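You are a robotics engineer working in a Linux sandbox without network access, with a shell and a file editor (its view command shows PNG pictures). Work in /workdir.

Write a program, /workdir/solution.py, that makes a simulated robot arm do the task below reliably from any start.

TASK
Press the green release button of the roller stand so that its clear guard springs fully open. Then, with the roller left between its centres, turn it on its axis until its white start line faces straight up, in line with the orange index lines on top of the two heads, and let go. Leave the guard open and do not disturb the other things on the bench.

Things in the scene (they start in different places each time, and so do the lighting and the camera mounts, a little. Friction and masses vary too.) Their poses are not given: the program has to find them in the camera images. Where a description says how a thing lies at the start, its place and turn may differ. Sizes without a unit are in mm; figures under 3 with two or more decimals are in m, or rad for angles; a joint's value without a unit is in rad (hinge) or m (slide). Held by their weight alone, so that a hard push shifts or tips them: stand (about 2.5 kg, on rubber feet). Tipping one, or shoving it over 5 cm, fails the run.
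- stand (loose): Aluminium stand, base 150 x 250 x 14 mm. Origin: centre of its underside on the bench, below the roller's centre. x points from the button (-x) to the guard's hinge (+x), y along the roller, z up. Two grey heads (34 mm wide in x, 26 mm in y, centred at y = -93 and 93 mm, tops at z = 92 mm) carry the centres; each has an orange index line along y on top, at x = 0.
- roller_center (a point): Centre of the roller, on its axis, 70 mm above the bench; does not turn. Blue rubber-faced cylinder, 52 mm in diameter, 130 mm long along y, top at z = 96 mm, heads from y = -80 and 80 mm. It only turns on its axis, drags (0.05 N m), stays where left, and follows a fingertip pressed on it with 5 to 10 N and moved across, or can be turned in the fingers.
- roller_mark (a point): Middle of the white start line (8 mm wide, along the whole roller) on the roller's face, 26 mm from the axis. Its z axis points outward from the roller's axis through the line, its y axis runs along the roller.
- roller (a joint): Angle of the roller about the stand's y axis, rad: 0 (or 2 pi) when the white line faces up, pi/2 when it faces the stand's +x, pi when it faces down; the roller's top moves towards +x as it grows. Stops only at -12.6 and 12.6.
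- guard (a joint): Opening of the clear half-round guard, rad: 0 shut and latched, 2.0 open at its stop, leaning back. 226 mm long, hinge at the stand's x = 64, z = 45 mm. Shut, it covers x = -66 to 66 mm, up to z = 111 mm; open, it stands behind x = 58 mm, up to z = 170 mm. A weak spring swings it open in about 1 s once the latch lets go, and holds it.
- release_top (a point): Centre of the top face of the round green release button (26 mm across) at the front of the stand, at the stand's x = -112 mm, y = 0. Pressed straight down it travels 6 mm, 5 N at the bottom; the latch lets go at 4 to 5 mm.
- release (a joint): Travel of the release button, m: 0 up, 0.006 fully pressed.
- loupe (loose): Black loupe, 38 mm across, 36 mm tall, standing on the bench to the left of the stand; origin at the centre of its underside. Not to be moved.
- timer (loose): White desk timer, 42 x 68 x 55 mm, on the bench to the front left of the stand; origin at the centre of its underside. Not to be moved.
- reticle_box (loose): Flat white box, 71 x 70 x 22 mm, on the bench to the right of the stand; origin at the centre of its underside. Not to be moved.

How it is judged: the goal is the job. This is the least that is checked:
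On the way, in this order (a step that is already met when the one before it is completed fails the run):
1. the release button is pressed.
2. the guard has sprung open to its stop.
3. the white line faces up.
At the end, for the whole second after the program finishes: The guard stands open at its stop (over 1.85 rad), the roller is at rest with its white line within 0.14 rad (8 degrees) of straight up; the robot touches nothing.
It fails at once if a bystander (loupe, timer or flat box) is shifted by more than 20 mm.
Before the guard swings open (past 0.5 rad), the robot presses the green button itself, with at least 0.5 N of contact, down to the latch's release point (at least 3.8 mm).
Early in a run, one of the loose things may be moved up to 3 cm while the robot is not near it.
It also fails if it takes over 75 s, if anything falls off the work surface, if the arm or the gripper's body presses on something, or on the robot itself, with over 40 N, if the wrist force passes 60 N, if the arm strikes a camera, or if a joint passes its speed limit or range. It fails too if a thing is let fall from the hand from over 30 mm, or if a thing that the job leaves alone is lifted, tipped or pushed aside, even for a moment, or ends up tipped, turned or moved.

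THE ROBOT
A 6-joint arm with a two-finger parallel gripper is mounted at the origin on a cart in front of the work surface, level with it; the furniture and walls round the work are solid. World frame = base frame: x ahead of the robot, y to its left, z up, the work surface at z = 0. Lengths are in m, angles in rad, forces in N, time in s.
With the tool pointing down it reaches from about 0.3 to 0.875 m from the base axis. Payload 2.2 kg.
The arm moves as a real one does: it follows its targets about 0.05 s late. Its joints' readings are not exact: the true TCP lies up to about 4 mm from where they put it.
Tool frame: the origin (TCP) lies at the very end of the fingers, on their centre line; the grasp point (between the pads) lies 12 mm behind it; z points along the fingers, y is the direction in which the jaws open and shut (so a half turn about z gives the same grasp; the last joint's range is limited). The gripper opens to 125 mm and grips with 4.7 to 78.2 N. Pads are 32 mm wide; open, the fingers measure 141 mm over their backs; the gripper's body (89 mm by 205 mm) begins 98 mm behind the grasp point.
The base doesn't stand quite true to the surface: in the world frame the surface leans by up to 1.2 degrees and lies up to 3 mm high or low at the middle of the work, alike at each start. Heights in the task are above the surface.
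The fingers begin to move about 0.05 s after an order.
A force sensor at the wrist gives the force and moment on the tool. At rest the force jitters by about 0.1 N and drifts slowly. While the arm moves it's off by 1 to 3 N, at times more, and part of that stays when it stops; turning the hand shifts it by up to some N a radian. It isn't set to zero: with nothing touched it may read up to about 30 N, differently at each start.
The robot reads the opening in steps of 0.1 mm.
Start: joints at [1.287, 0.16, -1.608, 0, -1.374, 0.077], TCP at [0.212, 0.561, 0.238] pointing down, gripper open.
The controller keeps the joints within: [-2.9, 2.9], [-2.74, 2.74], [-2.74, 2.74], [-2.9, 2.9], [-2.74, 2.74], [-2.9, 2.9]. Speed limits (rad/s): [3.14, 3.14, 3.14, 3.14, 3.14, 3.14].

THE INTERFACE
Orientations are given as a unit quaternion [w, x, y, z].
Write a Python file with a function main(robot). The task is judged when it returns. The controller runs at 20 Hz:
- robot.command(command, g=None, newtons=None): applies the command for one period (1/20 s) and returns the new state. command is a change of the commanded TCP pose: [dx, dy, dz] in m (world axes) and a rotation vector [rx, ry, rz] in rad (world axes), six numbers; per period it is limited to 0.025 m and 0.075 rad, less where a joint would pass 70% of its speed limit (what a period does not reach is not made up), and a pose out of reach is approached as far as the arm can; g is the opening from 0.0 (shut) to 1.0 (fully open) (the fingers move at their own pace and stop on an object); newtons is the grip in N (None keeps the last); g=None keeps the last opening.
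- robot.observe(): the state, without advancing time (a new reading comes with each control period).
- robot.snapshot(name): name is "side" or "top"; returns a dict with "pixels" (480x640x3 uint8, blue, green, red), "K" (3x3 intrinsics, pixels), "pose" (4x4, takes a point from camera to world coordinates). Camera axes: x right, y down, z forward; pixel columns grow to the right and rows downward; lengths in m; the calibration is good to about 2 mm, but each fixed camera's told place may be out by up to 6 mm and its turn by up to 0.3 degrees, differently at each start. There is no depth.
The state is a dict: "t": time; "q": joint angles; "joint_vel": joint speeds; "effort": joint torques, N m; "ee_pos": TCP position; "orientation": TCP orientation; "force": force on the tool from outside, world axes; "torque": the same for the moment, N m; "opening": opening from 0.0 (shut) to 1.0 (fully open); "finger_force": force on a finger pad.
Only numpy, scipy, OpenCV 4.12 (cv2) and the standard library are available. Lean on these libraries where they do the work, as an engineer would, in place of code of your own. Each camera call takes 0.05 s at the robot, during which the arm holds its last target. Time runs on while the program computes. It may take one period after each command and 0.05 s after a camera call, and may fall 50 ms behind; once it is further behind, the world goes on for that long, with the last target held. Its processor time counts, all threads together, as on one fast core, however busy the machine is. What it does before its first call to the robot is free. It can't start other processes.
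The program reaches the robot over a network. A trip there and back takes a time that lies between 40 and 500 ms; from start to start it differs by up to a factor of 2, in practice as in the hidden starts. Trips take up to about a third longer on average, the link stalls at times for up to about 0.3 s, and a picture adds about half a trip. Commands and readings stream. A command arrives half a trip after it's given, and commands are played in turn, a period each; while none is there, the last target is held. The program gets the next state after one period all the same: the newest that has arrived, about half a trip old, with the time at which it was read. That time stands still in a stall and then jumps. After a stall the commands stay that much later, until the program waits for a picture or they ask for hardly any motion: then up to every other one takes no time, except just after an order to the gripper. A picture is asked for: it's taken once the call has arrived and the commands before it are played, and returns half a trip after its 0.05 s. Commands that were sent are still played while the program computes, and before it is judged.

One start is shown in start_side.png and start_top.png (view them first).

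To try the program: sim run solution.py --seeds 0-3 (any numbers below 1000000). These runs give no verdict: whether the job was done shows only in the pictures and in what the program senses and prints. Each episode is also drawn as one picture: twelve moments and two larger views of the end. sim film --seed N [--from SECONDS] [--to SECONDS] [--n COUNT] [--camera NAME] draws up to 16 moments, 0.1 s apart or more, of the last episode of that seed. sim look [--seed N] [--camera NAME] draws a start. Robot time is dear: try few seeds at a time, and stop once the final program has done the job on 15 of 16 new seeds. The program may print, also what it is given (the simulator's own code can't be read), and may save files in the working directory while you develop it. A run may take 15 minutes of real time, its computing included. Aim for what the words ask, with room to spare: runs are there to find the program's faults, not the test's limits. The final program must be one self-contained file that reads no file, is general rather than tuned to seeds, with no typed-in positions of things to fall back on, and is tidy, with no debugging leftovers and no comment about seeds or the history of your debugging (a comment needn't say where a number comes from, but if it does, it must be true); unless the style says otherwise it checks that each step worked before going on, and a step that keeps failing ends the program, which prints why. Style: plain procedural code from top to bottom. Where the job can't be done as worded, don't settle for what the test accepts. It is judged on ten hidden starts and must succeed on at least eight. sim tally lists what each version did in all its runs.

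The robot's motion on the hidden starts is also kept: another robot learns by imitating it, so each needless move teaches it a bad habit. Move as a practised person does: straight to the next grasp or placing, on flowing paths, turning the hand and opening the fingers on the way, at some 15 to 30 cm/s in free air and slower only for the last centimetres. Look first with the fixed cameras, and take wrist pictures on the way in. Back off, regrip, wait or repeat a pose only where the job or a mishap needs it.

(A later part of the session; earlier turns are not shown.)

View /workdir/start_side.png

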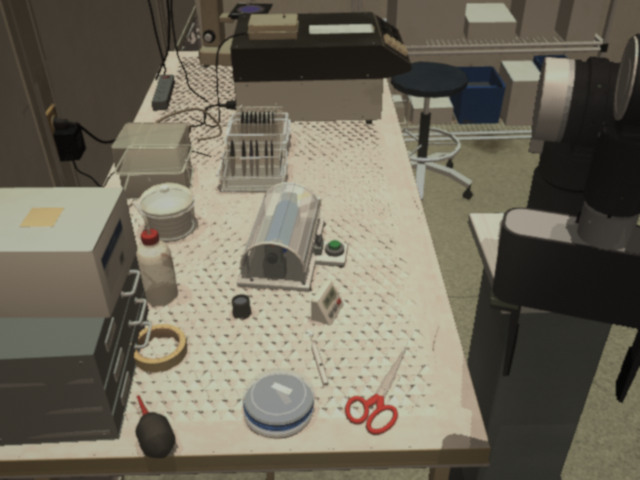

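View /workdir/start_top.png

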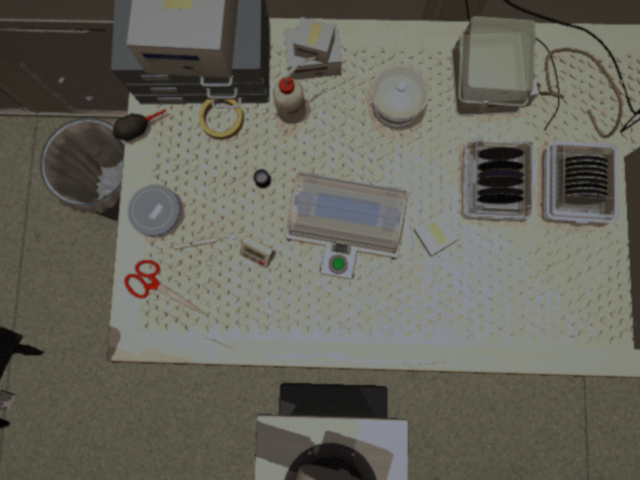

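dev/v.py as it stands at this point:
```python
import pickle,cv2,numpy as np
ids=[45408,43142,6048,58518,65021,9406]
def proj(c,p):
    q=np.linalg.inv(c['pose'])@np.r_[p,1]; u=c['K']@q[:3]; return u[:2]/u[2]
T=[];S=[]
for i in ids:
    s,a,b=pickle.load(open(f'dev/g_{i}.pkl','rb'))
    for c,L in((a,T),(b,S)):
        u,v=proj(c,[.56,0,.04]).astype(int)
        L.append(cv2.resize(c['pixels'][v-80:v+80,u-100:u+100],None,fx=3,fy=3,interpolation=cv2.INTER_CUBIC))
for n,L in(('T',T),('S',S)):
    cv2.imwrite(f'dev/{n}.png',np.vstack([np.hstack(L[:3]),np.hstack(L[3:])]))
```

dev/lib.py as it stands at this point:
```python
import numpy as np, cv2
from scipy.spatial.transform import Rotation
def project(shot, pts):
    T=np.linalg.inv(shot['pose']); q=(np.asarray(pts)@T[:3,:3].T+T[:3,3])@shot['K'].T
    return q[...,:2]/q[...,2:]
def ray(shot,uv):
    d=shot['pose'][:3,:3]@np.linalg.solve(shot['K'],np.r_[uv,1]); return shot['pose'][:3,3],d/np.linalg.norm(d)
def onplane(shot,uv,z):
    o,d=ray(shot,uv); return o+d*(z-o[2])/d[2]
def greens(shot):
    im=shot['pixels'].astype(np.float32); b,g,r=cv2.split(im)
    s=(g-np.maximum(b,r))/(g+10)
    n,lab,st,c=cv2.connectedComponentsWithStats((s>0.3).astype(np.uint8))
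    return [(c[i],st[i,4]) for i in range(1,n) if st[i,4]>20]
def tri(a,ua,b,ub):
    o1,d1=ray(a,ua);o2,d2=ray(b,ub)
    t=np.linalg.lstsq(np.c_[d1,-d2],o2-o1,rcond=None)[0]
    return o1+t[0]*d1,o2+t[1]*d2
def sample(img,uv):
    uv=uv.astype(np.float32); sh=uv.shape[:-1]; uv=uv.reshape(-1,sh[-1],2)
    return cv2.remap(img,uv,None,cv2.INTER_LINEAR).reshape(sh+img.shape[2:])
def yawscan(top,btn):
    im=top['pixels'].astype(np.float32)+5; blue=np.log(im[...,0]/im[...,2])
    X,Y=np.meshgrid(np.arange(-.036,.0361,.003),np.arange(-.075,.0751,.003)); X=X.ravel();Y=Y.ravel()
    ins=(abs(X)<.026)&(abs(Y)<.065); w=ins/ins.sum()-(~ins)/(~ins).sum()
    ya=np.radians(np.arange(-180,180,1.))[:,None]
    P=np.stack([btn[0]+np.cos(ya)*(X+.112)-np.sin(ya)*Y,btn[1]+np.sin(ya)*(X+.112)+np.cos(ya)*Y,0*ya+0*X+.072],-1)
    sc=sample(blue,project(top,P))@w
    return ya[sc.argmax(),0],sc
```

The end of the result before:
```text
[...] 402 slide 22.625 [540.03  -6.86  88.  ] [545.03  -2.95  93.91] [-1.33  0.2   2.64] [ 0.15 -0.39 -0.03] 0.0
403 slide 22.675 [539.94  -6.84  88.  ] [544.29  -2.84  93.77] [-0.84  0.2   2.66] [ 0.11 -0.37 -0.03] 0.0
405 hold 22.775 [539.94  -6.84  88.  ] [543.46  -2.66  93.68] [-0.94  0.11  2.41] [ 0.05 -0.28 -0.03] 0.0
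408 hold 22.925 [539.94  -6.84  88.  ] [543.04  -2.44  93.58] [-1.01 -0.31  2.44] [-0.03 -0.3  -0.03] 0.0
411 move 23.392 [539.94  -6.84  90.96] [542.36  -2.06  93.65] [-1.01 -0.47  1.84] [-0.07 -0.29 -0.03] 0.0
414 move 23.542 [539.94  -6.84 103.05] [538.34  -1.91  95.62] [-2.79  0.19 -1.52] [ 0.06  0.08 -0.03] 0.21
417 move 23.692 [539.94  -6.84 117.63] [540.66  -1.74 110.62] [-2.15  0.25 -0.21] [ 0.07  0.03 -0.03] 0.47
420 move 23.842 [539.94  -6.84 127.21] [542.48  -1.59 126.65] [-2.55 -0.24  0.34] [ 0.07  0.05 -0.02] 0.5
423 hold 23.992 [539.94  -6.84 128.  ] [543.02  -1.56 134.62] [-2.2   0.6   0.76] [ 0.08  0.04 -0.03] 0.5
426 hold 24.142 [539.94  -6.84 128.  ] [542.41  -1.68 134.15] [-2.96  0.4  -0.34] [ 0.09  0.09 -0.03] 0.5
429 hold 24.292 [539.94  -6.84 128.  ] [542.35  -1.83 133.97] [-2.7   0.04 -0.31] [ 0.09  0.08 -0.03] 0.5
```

```bash
cd /workdir; cat > dev/p2.py <<'E'
import pickle,sys; sys.path.insert(0,'dev')
from lib import *
log,pics,btn,yaw=pickle.load(open(sys.argv[1],'rb'))
for k,n in((2,'T'),(3,'S')):
    L=[]
    for p in pics[1:10]:
        c=p[k];u,v=project(c,btn+[.08,0,.05]).astype(int)
        im=cv2.resize(c['pixels'][v-70:v+60,u-75:u+75],None,fx=4,fy=4,interpolation=cv2.INTER_CUBIC)
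        t=(project(c,p[1]['ee_pos'])-[u-75,v-70]+.5)*4
        cv2.circle(im,tuple(t.astype(int)),3,(0,0,255),-1)
        cv2.putText(im,p[0],(5,20),0,.7,(0,255,255),2);L.append(im)
    while len(L)<9:L.append(L[0]*0)
    cv2.imwrite(f'dev/{n}.png',np.vstack([np.hstack(L[i:i+3]) for i in(0,3,6)]))
E
python3 dev/p2.py dev/e1.pkl
```

View /workdir/dev/S.png

View /workdir/dev/T.png

View /workdir/pics/film_7_1.png

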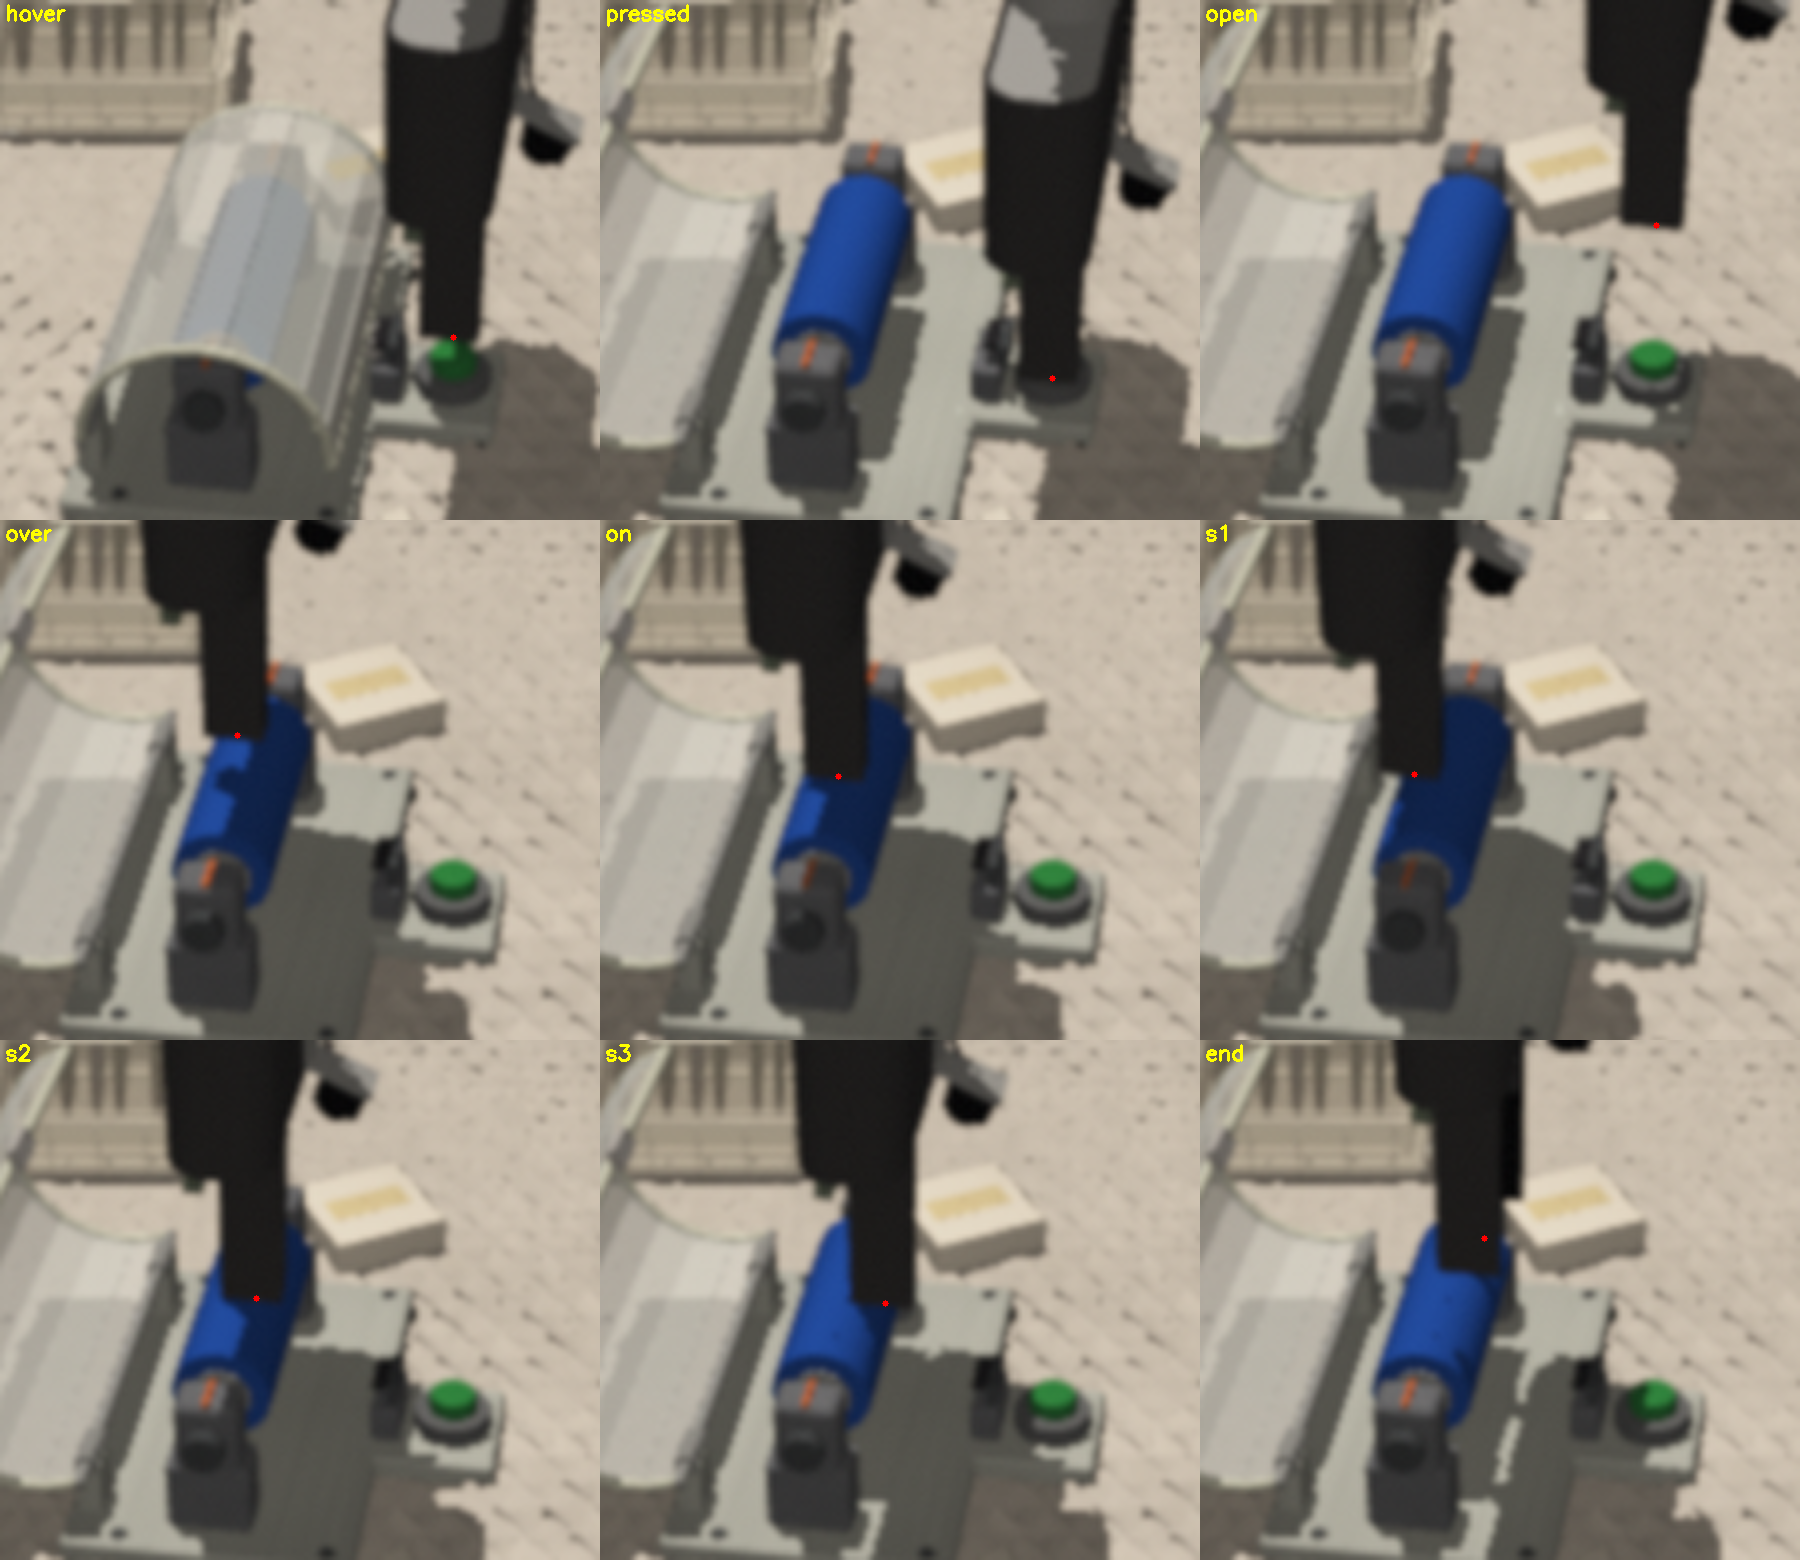

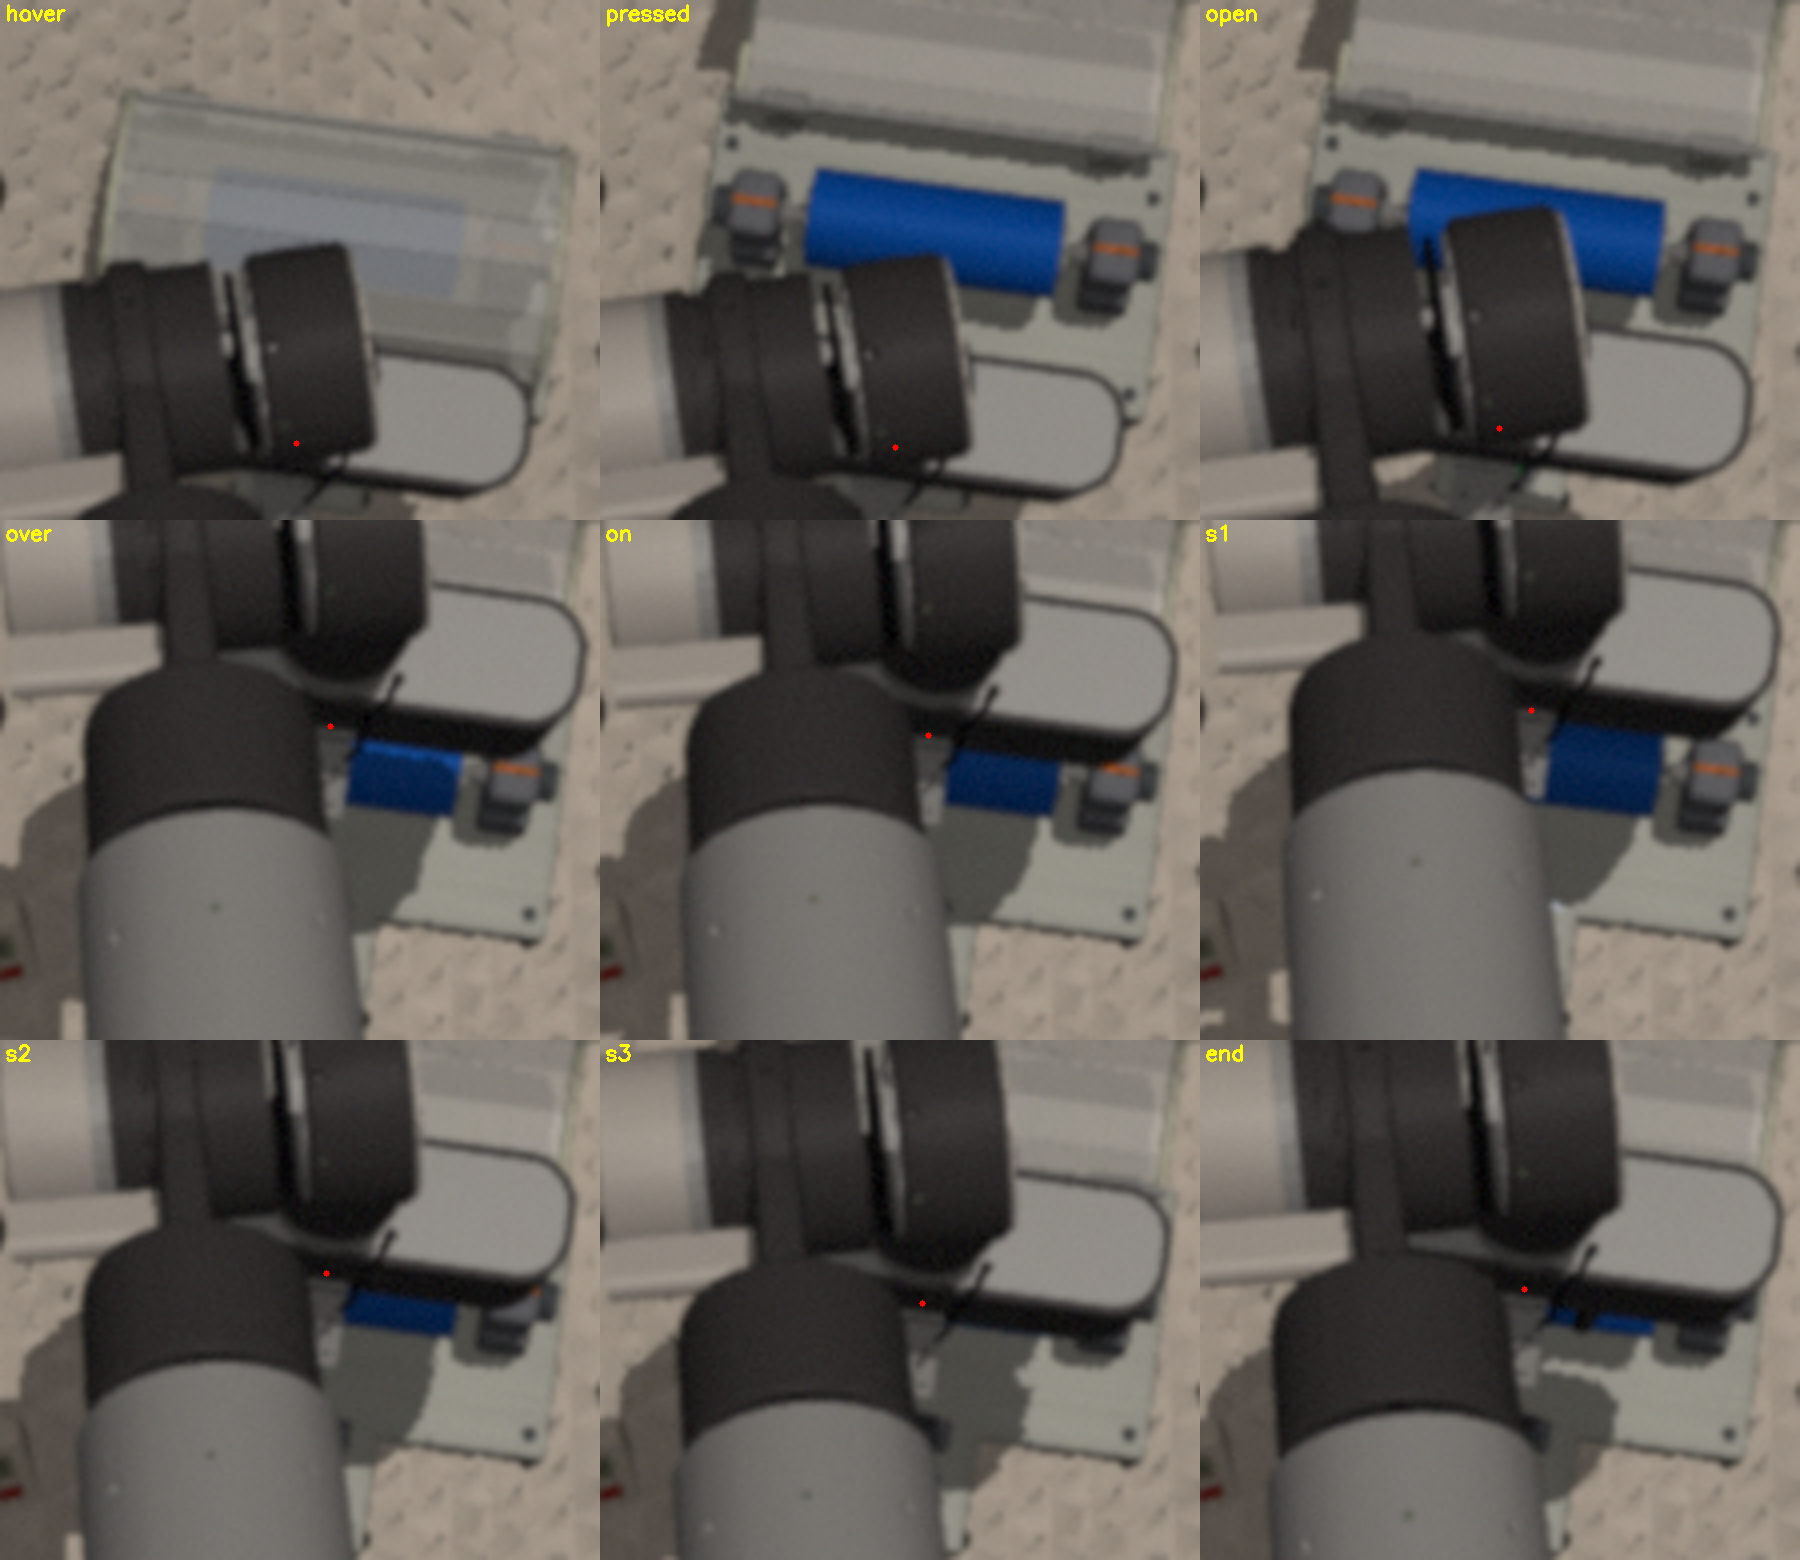

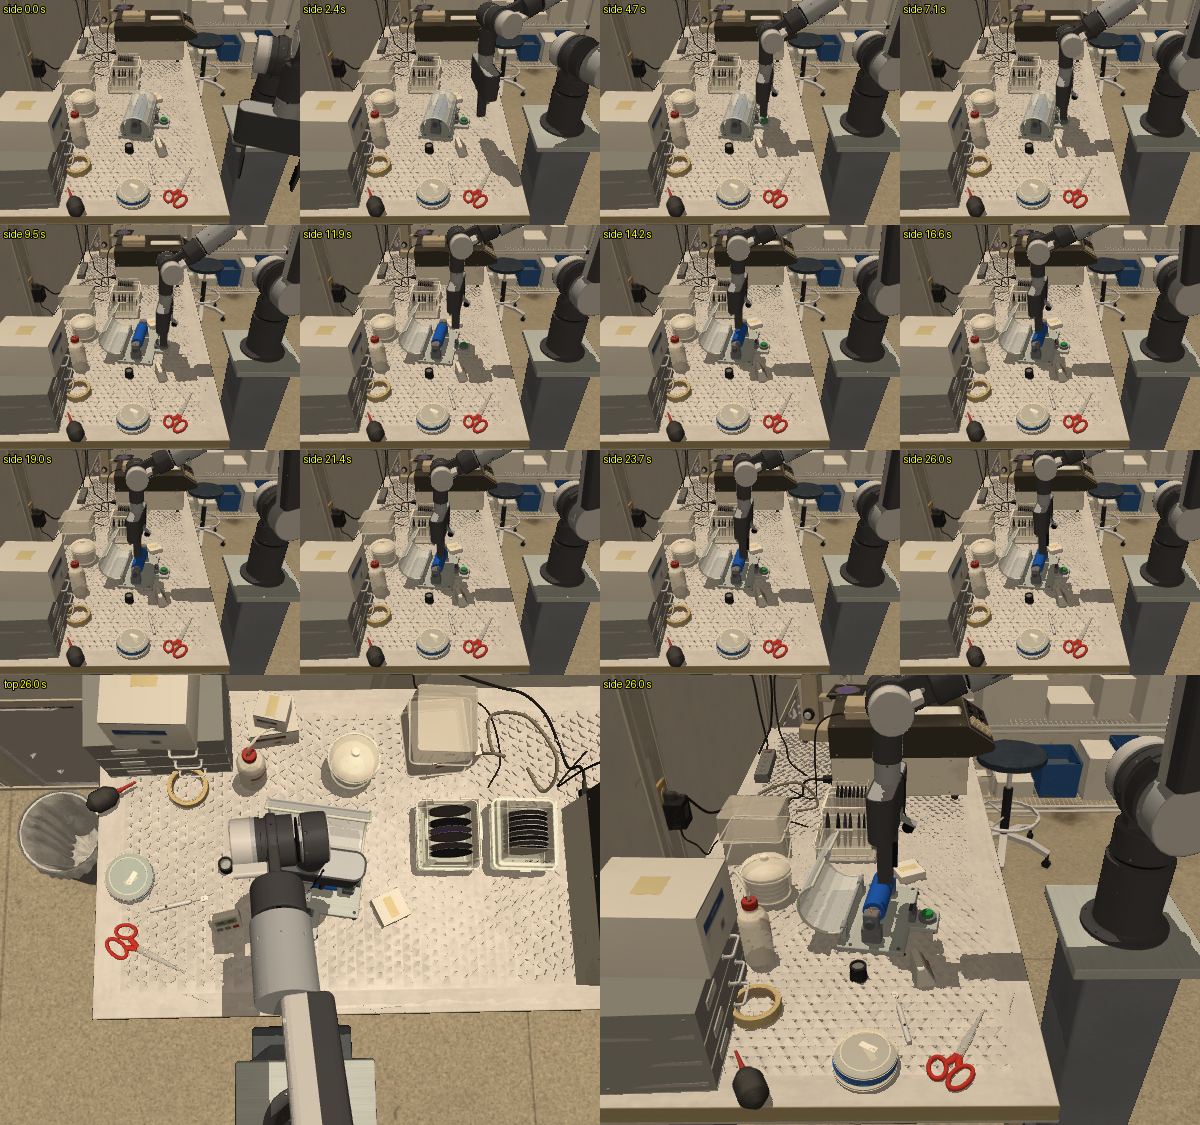

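```bash
cd /workdir; cat > solution.py <<'E'
"""Open the roller stand's guard and turn the roller until its white line is up.

The shut fingers press the button, then roll the roller in one stroke: up its
front, round the fingertip's edge and across its top. The wrist force keeps the
pressure, and the side camera says where to stop.
"""
import cv2
import numpy as np
from scipy.spatial.transform import Rotation

PERIOD = 0.05
UP = np.array([0.0, 0.0, 1.0])

# The stand, in its own frame (m).
BUTTON = np.array([-0.112, 0.0, 0.036])  # height found by touch
BUTTON_TRAVEL = 0.006
NEAR_INDEX = np.array([0.0, 0.093, 0.092])
FAR_INDEX = np.array([0.0, -0.093, 0.092])
AXIS_HEIGHT = 0.070
RADIUS = 0.026
HALF_LENGTH = 0.065
DRAG = 0.05 / RADIUS  # N at the roller's face

# The stroke. A place on it is the angle by which the roller has turned since
# the middle of the fingertip lay on top of it.
TIP_HALF_WIDTH = 0.016
FLAT = TIP_HALF_WIDTH / RADIUS
STROKE_FIRST, STROKE_LAST = -2.9, 1.6
STROKE_Y = -0.030  # clear of the latch, and behind the part the camera reads
STROKE_SPEED = 1.5  # rad/s
PRESSURE = 7.0
# How the arm yields (m/N) outwards from its base, sideways and upwards.
COMPLIANCE = 1e-3 * np.array([[0.9, 0.0, 0.25], [0.0, 0.5, 0.0], [0.25, 0.0, 0.14]])

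AIM_TOLERANCE = np.radians(2.0)
DONE_TOLERANCE = np.radians(4.0)
TRIES = 3


class Failure(Exception):
    """A step of the job that cannot be completed."""


# ---------------------------------------------------------------- pictures

def turn_z(yaw):
    return Rotation.from_euler("z", yaw).as_matrix()


def project(shot, points):
    local = (points - shot["pose"][:3, 3]) @ shot["pose"][:3, :3] @ shot["K"].T
    return local[..., :2] / local[..., 2:]


def back_project(shot, pixel, height):
    eye = shot["pose"][:3, 3]
    ray = shot["pose"][:3, :3] @ np.linalg.solve(shot["K"], [*pixel, 1.0])
    return eye + ray * (height - eye[2]) / ray[2]


def colours_at(shot, points):
    """Blue, green and red at a two-dimensional grid of world points."""
    pixels = project(shot, points).astype(np.float32)
    return cv2.split(cv2.remap(shot["pixels"].astype(np.float32), pixels, None, cv2.INTER_LINEAR))


def find_blobs(shot, score, threshold, min_area, height):
    """World points, at the given height, of the patches that score over the threshold."""
    count, labels, stats, _ = cv2.connectedComponentsWithStats((score > threshold).astype(np.uint8))
    points = []
    for label in 1 + np.flatnonzero(stats[1:count, cv2.CC_STAT_AREA] >= min_area):
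        left, top, width, rows = stats[label, :4]
        box = np.s_[top:top + rows, left:left + width]
        m = cv2.moments((score[box] - threshold) * (labels[box] == label))
        points.append(back_project(shot, (left + m["m10"] / m["m00"], top + m["m01"] / m["m00"]), height))
    return points


def green_blobs(shot):
    blue, green, red = cv2.split(shot["pixels"].astype(np.float32))
    return find_blobs(shot, (green - np.maximum(blue, red)) / (green + 10), 0.25, 25, BUTTON[2])


def orange_blobs(shot):
    _, green, red = cv2.split(shot["pixels"].astype(np.float32))
    return find_blobs(shot, (red - green) / (red + green + 20), 0.09, 4, NEAR_INDEX[2])


def nearest(points, expected, reach):
    close = [p for p in points if np.linalg.norm((p - expected)[:2]) < reach]
    return min(close, key=lambda p: np.linalg.norm((p - expected)[:2]), default=None)


def roller_bearing(top, button):
    """Yaw of the stand at which a roller-sized patch is bluest against its rim, and that contrast."""
    x, y = (a.ravel() for a in np.meshgrid(np.arange(-0.036, 0.037, 0.003), np.arange(-0.075, 0.076, 0.003)))
    inside = (abs(x) < RADIUS) & (abs(y) < HALF_LENGTH)
    patch = np.c_[x, y, np.full_like(x, AXIS_HEIGHT)] - BUTTON
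    yaws = np.radians(np.arange(-60.0, 60.5, 1.0))
    blue, _, red = colours_at(top, button + patch @ turn_z(yaws).transpose(0, 2, 1))
    blueness = np.log((blue + 5) / (red + 5))
    contrast = blueness[:, inside].mean(axis=1) - blueness[:, ~inside].mean(axis=1)
    return yaws[contrast.argmax()], contrast.max()


def find_shut_stand(robot):
    """The button, the stand's yaw, and the step from the side camera's positions to the world's."""
    for _ in range(TRIES):
        top, side = robot.snapshot("top"), robot.snapshot("side")
        in_side = green_blobs(side)
        for from_top in green_blobs(top):
            from_side = nearest(in_side, from_top, 0.04)
            if from_side is None:
                continue
            yaw, contrast = roller_bearing(top, from_top)
            if contrast > 0.03:
                # The side camera looks along y, so it counts for less there.
                button = from_top + [0.5, 0.25, 0.0] * (from_side - from_top)
                return button, yaw, button - from_side
    raise Failure("the stand's button and roller were not found in the pictures")


def roller_face(shot, origin, yaw, angles):
    """Blue, green and red on the near half of the roller: a row for each angle."""
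    angle, y = np.meshgrid(angles, np.linspace(0.010, 0.054, 14), indexing="ij")
    face = np.stack([RADIUS * np.sin(angle), y, AXIS_HEIGHT + RADIUS * np.cos(angle)], axis=-1)
    return colours_at(shot, origin + face @ turn_z(yaw).T)


def find_open_stand(shot, button, yaw):
    """Origin and yaw of the stand as the side camera has them; None while the guard veils the roller."""
    origin = button - turn_z(yaw) @ BUTTON
    orange = orange_blobs(shot)
    near = nearest(orange, origin + turn_z(yaw) @ NEAR_INDEX, 0.04)
    if near is None:
        return None
    seen, model = button, BUTTON
    for far in (None, nearest(orange, near + turn_z(yaw) @ (FAR_INDEX - NEAR_INDEX), 0.04)):
        if far is not None:
            seen, model = far, FAR_INDEX
        yaw = np.angle(complex(*(seen - near)[:2]) / complex(*(model - NEAR_INDEX)[:2]))
    origin = near - turn_z(yaw) @ NEAR_INDEX
    blue, _, red = roller_face(shot, origin, yaw, np.radians(np.arange(-45, 46, 3)))
    return (origin, yaw) if np.median((red + 5) / (blue + 5)) < 0.45 else None


def line_angle(shot, origin, yaw):
    """Angle of the white line from the orange index line, or None while it is out of sight."""
    near = nearest(orange_blobs(shot), origin + turn_z(yaw) @ NEAR_INDEX, 0.012)
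    if near is not None:
        across = turn_z(yaw)[:, 0]
        origin = origin + across * (across @ (near - origin))
    eye = turn_z(yaw).T @ (shot["pose"][:3, 3] - origin)
    facing = np.arctan2(eye[0], eye[2] - AXIS_HEIGHT)
    offsets = np.linspace(-1.0, 1.0, 101)
    angles = facing + np.arcsin(offsets)
    blue, _, red = roller_face(shot, origin, yaw, angles)
    whiteness = np.median((red + 5) / (blue + 5), axis=1)
    peaks, _ = find_peaks(whiteness, height=0.5, prominence=0.1)
    if len(peaks) == 0:
        return None
    peak = peaks[np.argmin(abs(offsets[peaks]))]
    band = np.s_[max(peak - 12, 0):peak + 13]
    weights = np.clip(whiteness[band] - 0.75 * whiteness[peak], 0, None)
    return facing + np.arcsin(np.average(offsets[band], weights=weights))


# ------------------------------------------------------------------ motion

def read_pose(state):
    return state["ee_pos"].copy(), Rotation.from_quat(state["orientation"], scalar_first=True)


def hand_down(yaw):
    """Fingers pointing down, with the jaws along the roller."""
    return Rotation.from_euler("xz", [np.pi, yaw])


def send(arm, position, rotation=None):
    """Command one period with the fingers shut. `arm` holds the robot and its commanded pose."""
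    rotation = arm["rotation"] if rotation is None else rotation
    change = np.r_[position - arm["position"], (rotation * arm["rotation"].inv()).as_rotvec()]
    arm["state"] = arm["robot"].command(change, 0.0, 30.0)
    arm["position"], arm["rotation"] = position, rotation


def force(arm):
    return arm["state"]["force"] - arm["tare"]


def glide(arm, points, speed, rotation=None, end_speed=0.0):
    """Follow the Bezier curve from the commanded position over the points, easing in and out."""
    control = np.array([arm["position"], *points])
    curve = BPoly(control[:, None], [0, 1])(np.linspace(0, 1, 100))
    along = np.r_[0, np.cumsum(np.linalg.norm(np.diff(curve, axis=0), axis=1))]
    start = arm["rotation"]
    turn = np.zeros(3) if rotation is None else (rotation * start.inv()).as_rotvec()
    done = pace = 0.0
    while done < along[-1]:
        pace = min(speed, pace + 0.7 * PERIOD, np.sqrt(end_speed ** 2 + 0.9 * (along[-1] - done)))
        done = min(done + pace * PERIOD, along[-1])
        position = np.array([np.interp(done, along, axis) for axis in curve.T])
        send(arm, position, Rotation.from_rotvec(turn * done / along[-1]) * start)


def feel_along(arm, direction, speed, lead, threshold, reach):
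    """Advance until something pushes back. The command stays within `lead` of the last reading,
    which bounds the force however late the readings come."""
    start = arm["position"]
    for _ in range(100):
        if -force(arm) @ direction > threshold:
            return True
        if (arm["state"]["ee_pos"] - start) @ direction > reach:
            break
        ahead = (arm["position"] - arm["state"]["ee_pos"]) @ direction
        send(arm, arm["position"] + direction * np.clip(lead - ahead, 0, speed * PERIOD))
    return False


def press_button(arm, button, yaw):
    """Press the button to its stop; returns the height of the stop, or None if it was not felt."""
    glide(arm, [button + 0.025 * UP, button + 0.008 * UP], 0.15, hand_down(yaw), end_speed=0.025)
    if not feel_along(arm, -UP, 0.025, 0.0055, 1.5, 0.022):
        return None
    goal = arm["state"]["ee_pos"][2] - BUTTON_TRAVEL
    for _ in range(40):
        height = arm["state"]["ee_pos"][2]
        if force(arm)[2] > 6.0:
            return height
        # Quickly through the known travel, then creeping on to the stop.
        ahead = height - arm["position"][2]
        drop = max(arm["position"][2] - goal, 0.0003 if ahead < 0.002 else 0.0)
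        send(arm, arm["position"] - UP * min(drop, 0.025 * PERIOD))
    return None


# -------------------------------------------------------------- the stroke

def stroke_point(place):
    """TCP from the roller's axis, and the contact's normal and tangent, in the stand's frame."""
    flat = np.clip(place, -FLAT, FLAT)
    angle = np.clip(place - flat, -np.pi / 2, np.pi / 2)
    normal = np.array([np.sin(angle), 0.0, np.cos(angle)])
    tangent = np.array([np.cos(angle), 0.0, -np.sin(angle)])
    return RADIUS * (normal + [flat, 0.0, 0.0] + (place - flat - angle) * tangent), normal, tangent


def stroke_place(roll, position):
    """The place on the stroke that is nearest to a TCP position."""
    x, _, z = roll["axes"].T @ (position - roll["centre"])
    flat = np.clip(x, -TIP_HALF_WIDTH, TIP_HALF_WIDTH)
    return flat / RADIUS + np.arctan2(x - flat, max(z, 1e-6)) + np.sign(x) * max(-z, 0.0) / RADIUS


def stroke_pose(roll, place):
    offset, normal, tangent = (roll["axes"] @ v for v in stroke_point(place))
    return roll["centre"] + offset, normal, tangent


def bear_on(arm, roll, load=1.0):
    """One period on the roller: refine its axis by touch, trim the pressure, and command
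    the present place, pushed in by as much as the arm yields."""
    position = arm["state"]["ee_pos"]
    touch, normal, _ = stroke_pose(roll, stroke_place(roll, position))
    pressure = force(arm) @ normal
    if np.linalg.norm(force(arm)) > 30.0:
        raise Failure("the hand met too much force on the roller")
    if arm["state"]["t"] > roll["read_at"]:
        roll["read_at"] = arm["state"]["t"]
        if pressure > 2.5:
            roll["centre"] = roll["centre"] + 0.3 * normal * (normal @ (position - touch))
        if roll["settled"] > 4 and load == 1.0:
            roll["trim"] = np.clip(roll["trim"] + 0.08 * (PRESSURE - pressure), -10.0, 15.0)
    roll["settled"] = roll["settled"] + 1 if load == 1.0 else 0
    point, normal, tangent = stroke_pose(roll, roll["place"])
    push = load * (roll["drag"] * tangent - (PRESSURE + roll["trim"]) * normal)
    outward = turn_z(np.arctan2(point[1], point[0]))
    send(arm, point + outward @ COMPLIANCE @ outward.T @ push)


def land(arm, roll, place, way):
    """Bring the finger to the roller at a place on the stroke, and put the pressure on."""
    point, normal, _ = stroke_pose(roll, place)
    hover = point + 0.010 * normal
    over = np.r_[hover[:2] + 0.01 * normal[:2], max(hover[2] + 0.01, arm["position"][2])]
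    glide(arm, [over, hover], 0.2, hand_down(roll["yaw"]), end_speed=0.025)
    if not feel_along(arm, -normal, 0.03, 0.007 - 0.005 * normal[2], 2.5, 0.025):
        raise Failure("the roller was not felt where the cameras put it")
    roll["centre"] = roll["centre"] + normal * (normal @ (arm["state"]["ee_pos"] - point))
    roll.update(place=place, trim=0.0, drag=0.0, settled=0)
    bear_on(arm, roll)


def roll_to(arm, roll, goal):
    """Roll on to a place on the stroke."""
    way = np.sign(goal - roll["place"])
    pace = 0.0
    while roll["place"] != goal:
        left = abs(goal - roll["place"])
        pace = min(STROKE_SPEED, pace + 10.0 * PERIOD, np.sqrt(12.0 * left))
        roll["place"] = goal if left <= pace * PERIOD else roll["place"] + way * pace * PERIOD
        roll["drag"] += 0.4 * (way * DRAG - roll["drag"])
        bear_on(arm, roll)


def lift_off(arm, roll):
    """Take the pressure off without dragging the roller, and rise clear of it."""
    for load in (0.67, 0.33, 0.0):
        bear_on(arm, roll, load)
    point, normal, _ = stroke_pose(roll, roll["place"])
    clear = point + 0.012 * normal
    glide(arm, [clear, np.r_[clear[:2], roll["centre"][2] + RADIUS + 0.035]], 0.15)
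E
sed -i 's/^from scipy.spatial.transform import Rotation/from scipy.interpolate import BPoly\nfrom scipy.signal import find_peaks\nfrom scipy.spatial.transform import Rotation/' solution.py
cat > dev/e2_body.py <<'E'
def main(robot):
    button,yaw,off=find_shut_stand(robot)
    st=robot.observe();p,r=read_pose(st)
    arm=dict(robot=robot,position=p,rotation=r,state=st)
    hov=button+.045*UP
    glide(arm,[hov+.06*UP,hov],.28,hand_down(yaw))
    side=robot.snapshot('side')
    send(arm,arm['position']); 
    arm['position'],arm['rotation']=read_pose(arm['state']);arm['tare']=arm['state']['force']
    b=nearest(green_blobs(side),button-off,.05);print('moved',b+off-button);button=b+off
    z=press_button(arm,button,yaw);print('z',z)
    glide(arm,[np.r_[button[:2],z+.04]],.15)
    for i in range(12):
        side=robot.snapshot('side');found=find_open_stand(side,b,yaw);print(robot.observe()['t'],found,yaw)
        if found:break
    origin,yaw=found
    print('line',line_angle(side,origin,yaw))
    c=origin+off+turn_z(yaw)@[0,STROKE_Y,0];c[2]=z+.040
    roll=dict(centre=c,axes=turn_z(yaw),yaw=yaw,read_at=0)
    land(arm,roll,STROKE_FIRST,1);print(roll['centre']-c)
    for g in np.linspace(-1.5,1.6,8):
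        roll_to(arm,roll,g);s=robot.snapshot('side');a=line_angle(s,origin,yaw);pl=stroke_place(roll,robot.observe()['ee_pos'])
        print(np.degrees([g-STROKE_FIRST,pl-STROKE_FIRST]).round(1),a and np.degrees([a,a-pl+STROKE_FIRST]).round(1),((roll['centre']-c)*1e3).round(1),round(roll['trim'],1))
    lift_off(arm,roll)
    a=line_angle(robot.snapshot('side'),origin,yaw);print(a and np.degrees(a))
E
cat > dev/wrap.py <<'E'

import pickle,sys,traceback
_main=main
class Rec:
    def __init__(s,r): s.r=r;s.log=[];s.pics=[]
    def observe(s): return s.r.observe()
    def snapshot(s,n):
        p=s.r.snapshot(n);s.pics.append((n,len(s.log),s.r.observe(),p));return p
    def command(s,c,g=None,n=None):
        st=s.r.command(c,g,n);f=sys._getframe(2);L=f.f_locals
        ex={k:np.copy(v) for k,v in L['roll'].items()} if 'roll' in L else None
        A=L.get('arm',{})
        s.log.append((f.f_code.co_name,np.array(sys._getframe(1).f_locals.get('position',[0,0,0])),st,ex,A.get('tare')));return st
def main(robot):
    r=Rec(robot)
    try: _main(r)
    except Exception: print(traceback.format_exc())
    t=robot.observe()['t']
    if TRUTH:
        for i in range(4): robot.command([0,0,.008,0,0,0])
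        for i in range(18): robot.command([-.011,0.004,0,0,0,0])
        for i in range(4): robot.command([0]*6)
        r.snapshot('top');r.snapshot('side')
    name='/workdir/dev/r_%s_%d.pkl'%(TAG,int(abs(r.pics[0][3]['pose'][0,3]*1e7)%100000))
    pickle.dump((r.log,r.pics),open(name,'wb'));print(name,'t',t)
E
(cat solution.py dev/e2_body.py; echo "TAG='a';TRUTH=True"; cat dev/wrap.py) > dev/e2.py; sim run dev/e2.py --seeds 0,3
```

```text
seed 0: ran (14.92 s)
  peaks (forces smoothed over 0.04 s; joint_speed as a share of its limit): {'wrist_N': 10.17, 'joint_speed': 0.22}
  printed:
    moved [0.00010451 0.00116698 0.        ]
    z 0.029670033426380187
    5.0333 (array([ 5.44829721e-01, -2.35436661e-02, -2.77555756e-17]), np.float64(-0.3295109789001454)) -0.33161255787892263
    line None
    [-0.00387524  0.00132525  0.        ]
    [80.2 80.5] [-14.7 -95.1] [-2.6  0.9 -0.2] -0.9
    [105.6 111.4] [ 15.8 -95.6] [-2.2  0.7 -0.6] -1.5
    [131.  135.9] None [-2.2  0.7 -0.4] -1.6
    [156.3 160. ] None [-2.2  0.7  0.7] -1.3
    [181.7 184.7] None [-2.2  0.7  1. ] -0.2
    [207.1 207.3] None [-2.2  0.7  1. ] 0.8
    [232.5 228.9] None [-2.4  0.8 -0.3] 2.1
    [257.8 257.7] None [-3.5  1.2 -2.4] 1.8
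    None
    /workdir/dev/r_a_45408.pkl t 11.9917
seed 3: ran (13.32 s)
  peaks (forces smoothed over 0.04 s; joint_speed as a share of its limit): {'wrist_N': 9.48, 'joint_speed': 0.24}
  printed:
    moved [0.00044264 0.00251048 0.        ]
    z 0.03206982763062863
    5.05 (array([ 5.25238020e-01, -1.31577587e-01, -1.38777878e-17]), np.float64(0.05351898520523168)) 0.05235987755982989
    line None
    [-1.69245305e-03 -9.06649498e-05  0.00000000e+00]
    [80.2 83.4] None [ 1.1  0.1 -0.4] -0.2
    [105.6 113.7] None [ 1.6  0.1 -0.8] -0.4
    [131.  136.8] None [ 1.6  0.1 -0.6] 0.4
    [156.3 161. ] None [1.6 0.1 0.2] 1.5
    [181.7 185.9] [ -55.6 -241.5] [1.6 0.1 0.4] 2.7
    [207.1 207.5] [ -27.9 -235.4] [1.6 0.1 0.3] 3.9
    Traceback (most recent call last):
      File "/workdir/dev/e2.py", line 356, in main
        try: _main(r)
             ~~~~~^^^
      File "/workdir/dev/e2.py", line 336, in main
        roll_to(arm,roll,g);s=robot.snapshot('side');a=line_angle(s,origin,yaw);pl=stroke_place(roll,robot.observe()['ee_pos'])
                                                       ~~~~~~~~~~^^^^^^^^^^^^^^
      File "/workdir/dev/e2.py", line 151, in line_angle
        near = nearest(orange_blobs(shot), origin + turn_z(yaw) @ NEAR_INDEX, 0.012)
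                       ~~~~~~~~~~~~^^^^^^
      File "/workdir/dev/e2.py", line 88, in orange_blobs
        return find_blobs(shot, (red - green) / (red + green + 20), 0.09, 4, NEAR_INDEX[2])
      File "/workdir/dev/e2.py", line 77, in find_blobs
        points.append(back_project(shot, (left + m["m10"] / m["m00"], top + m["m01"] / m["m00"]), height))
                                                 ~~~~~~~~~^~~~~~~~~~
    ZeroDivisionError: float division by zero
    
    /workdir/dev/r_a_58518.pkl t 10.4667
seed 0 drawn, picture: /workdir/pics/film_9_0.png
seed 3 drawn, picture: /workdir/pics/film_9_3.png
2 run
```

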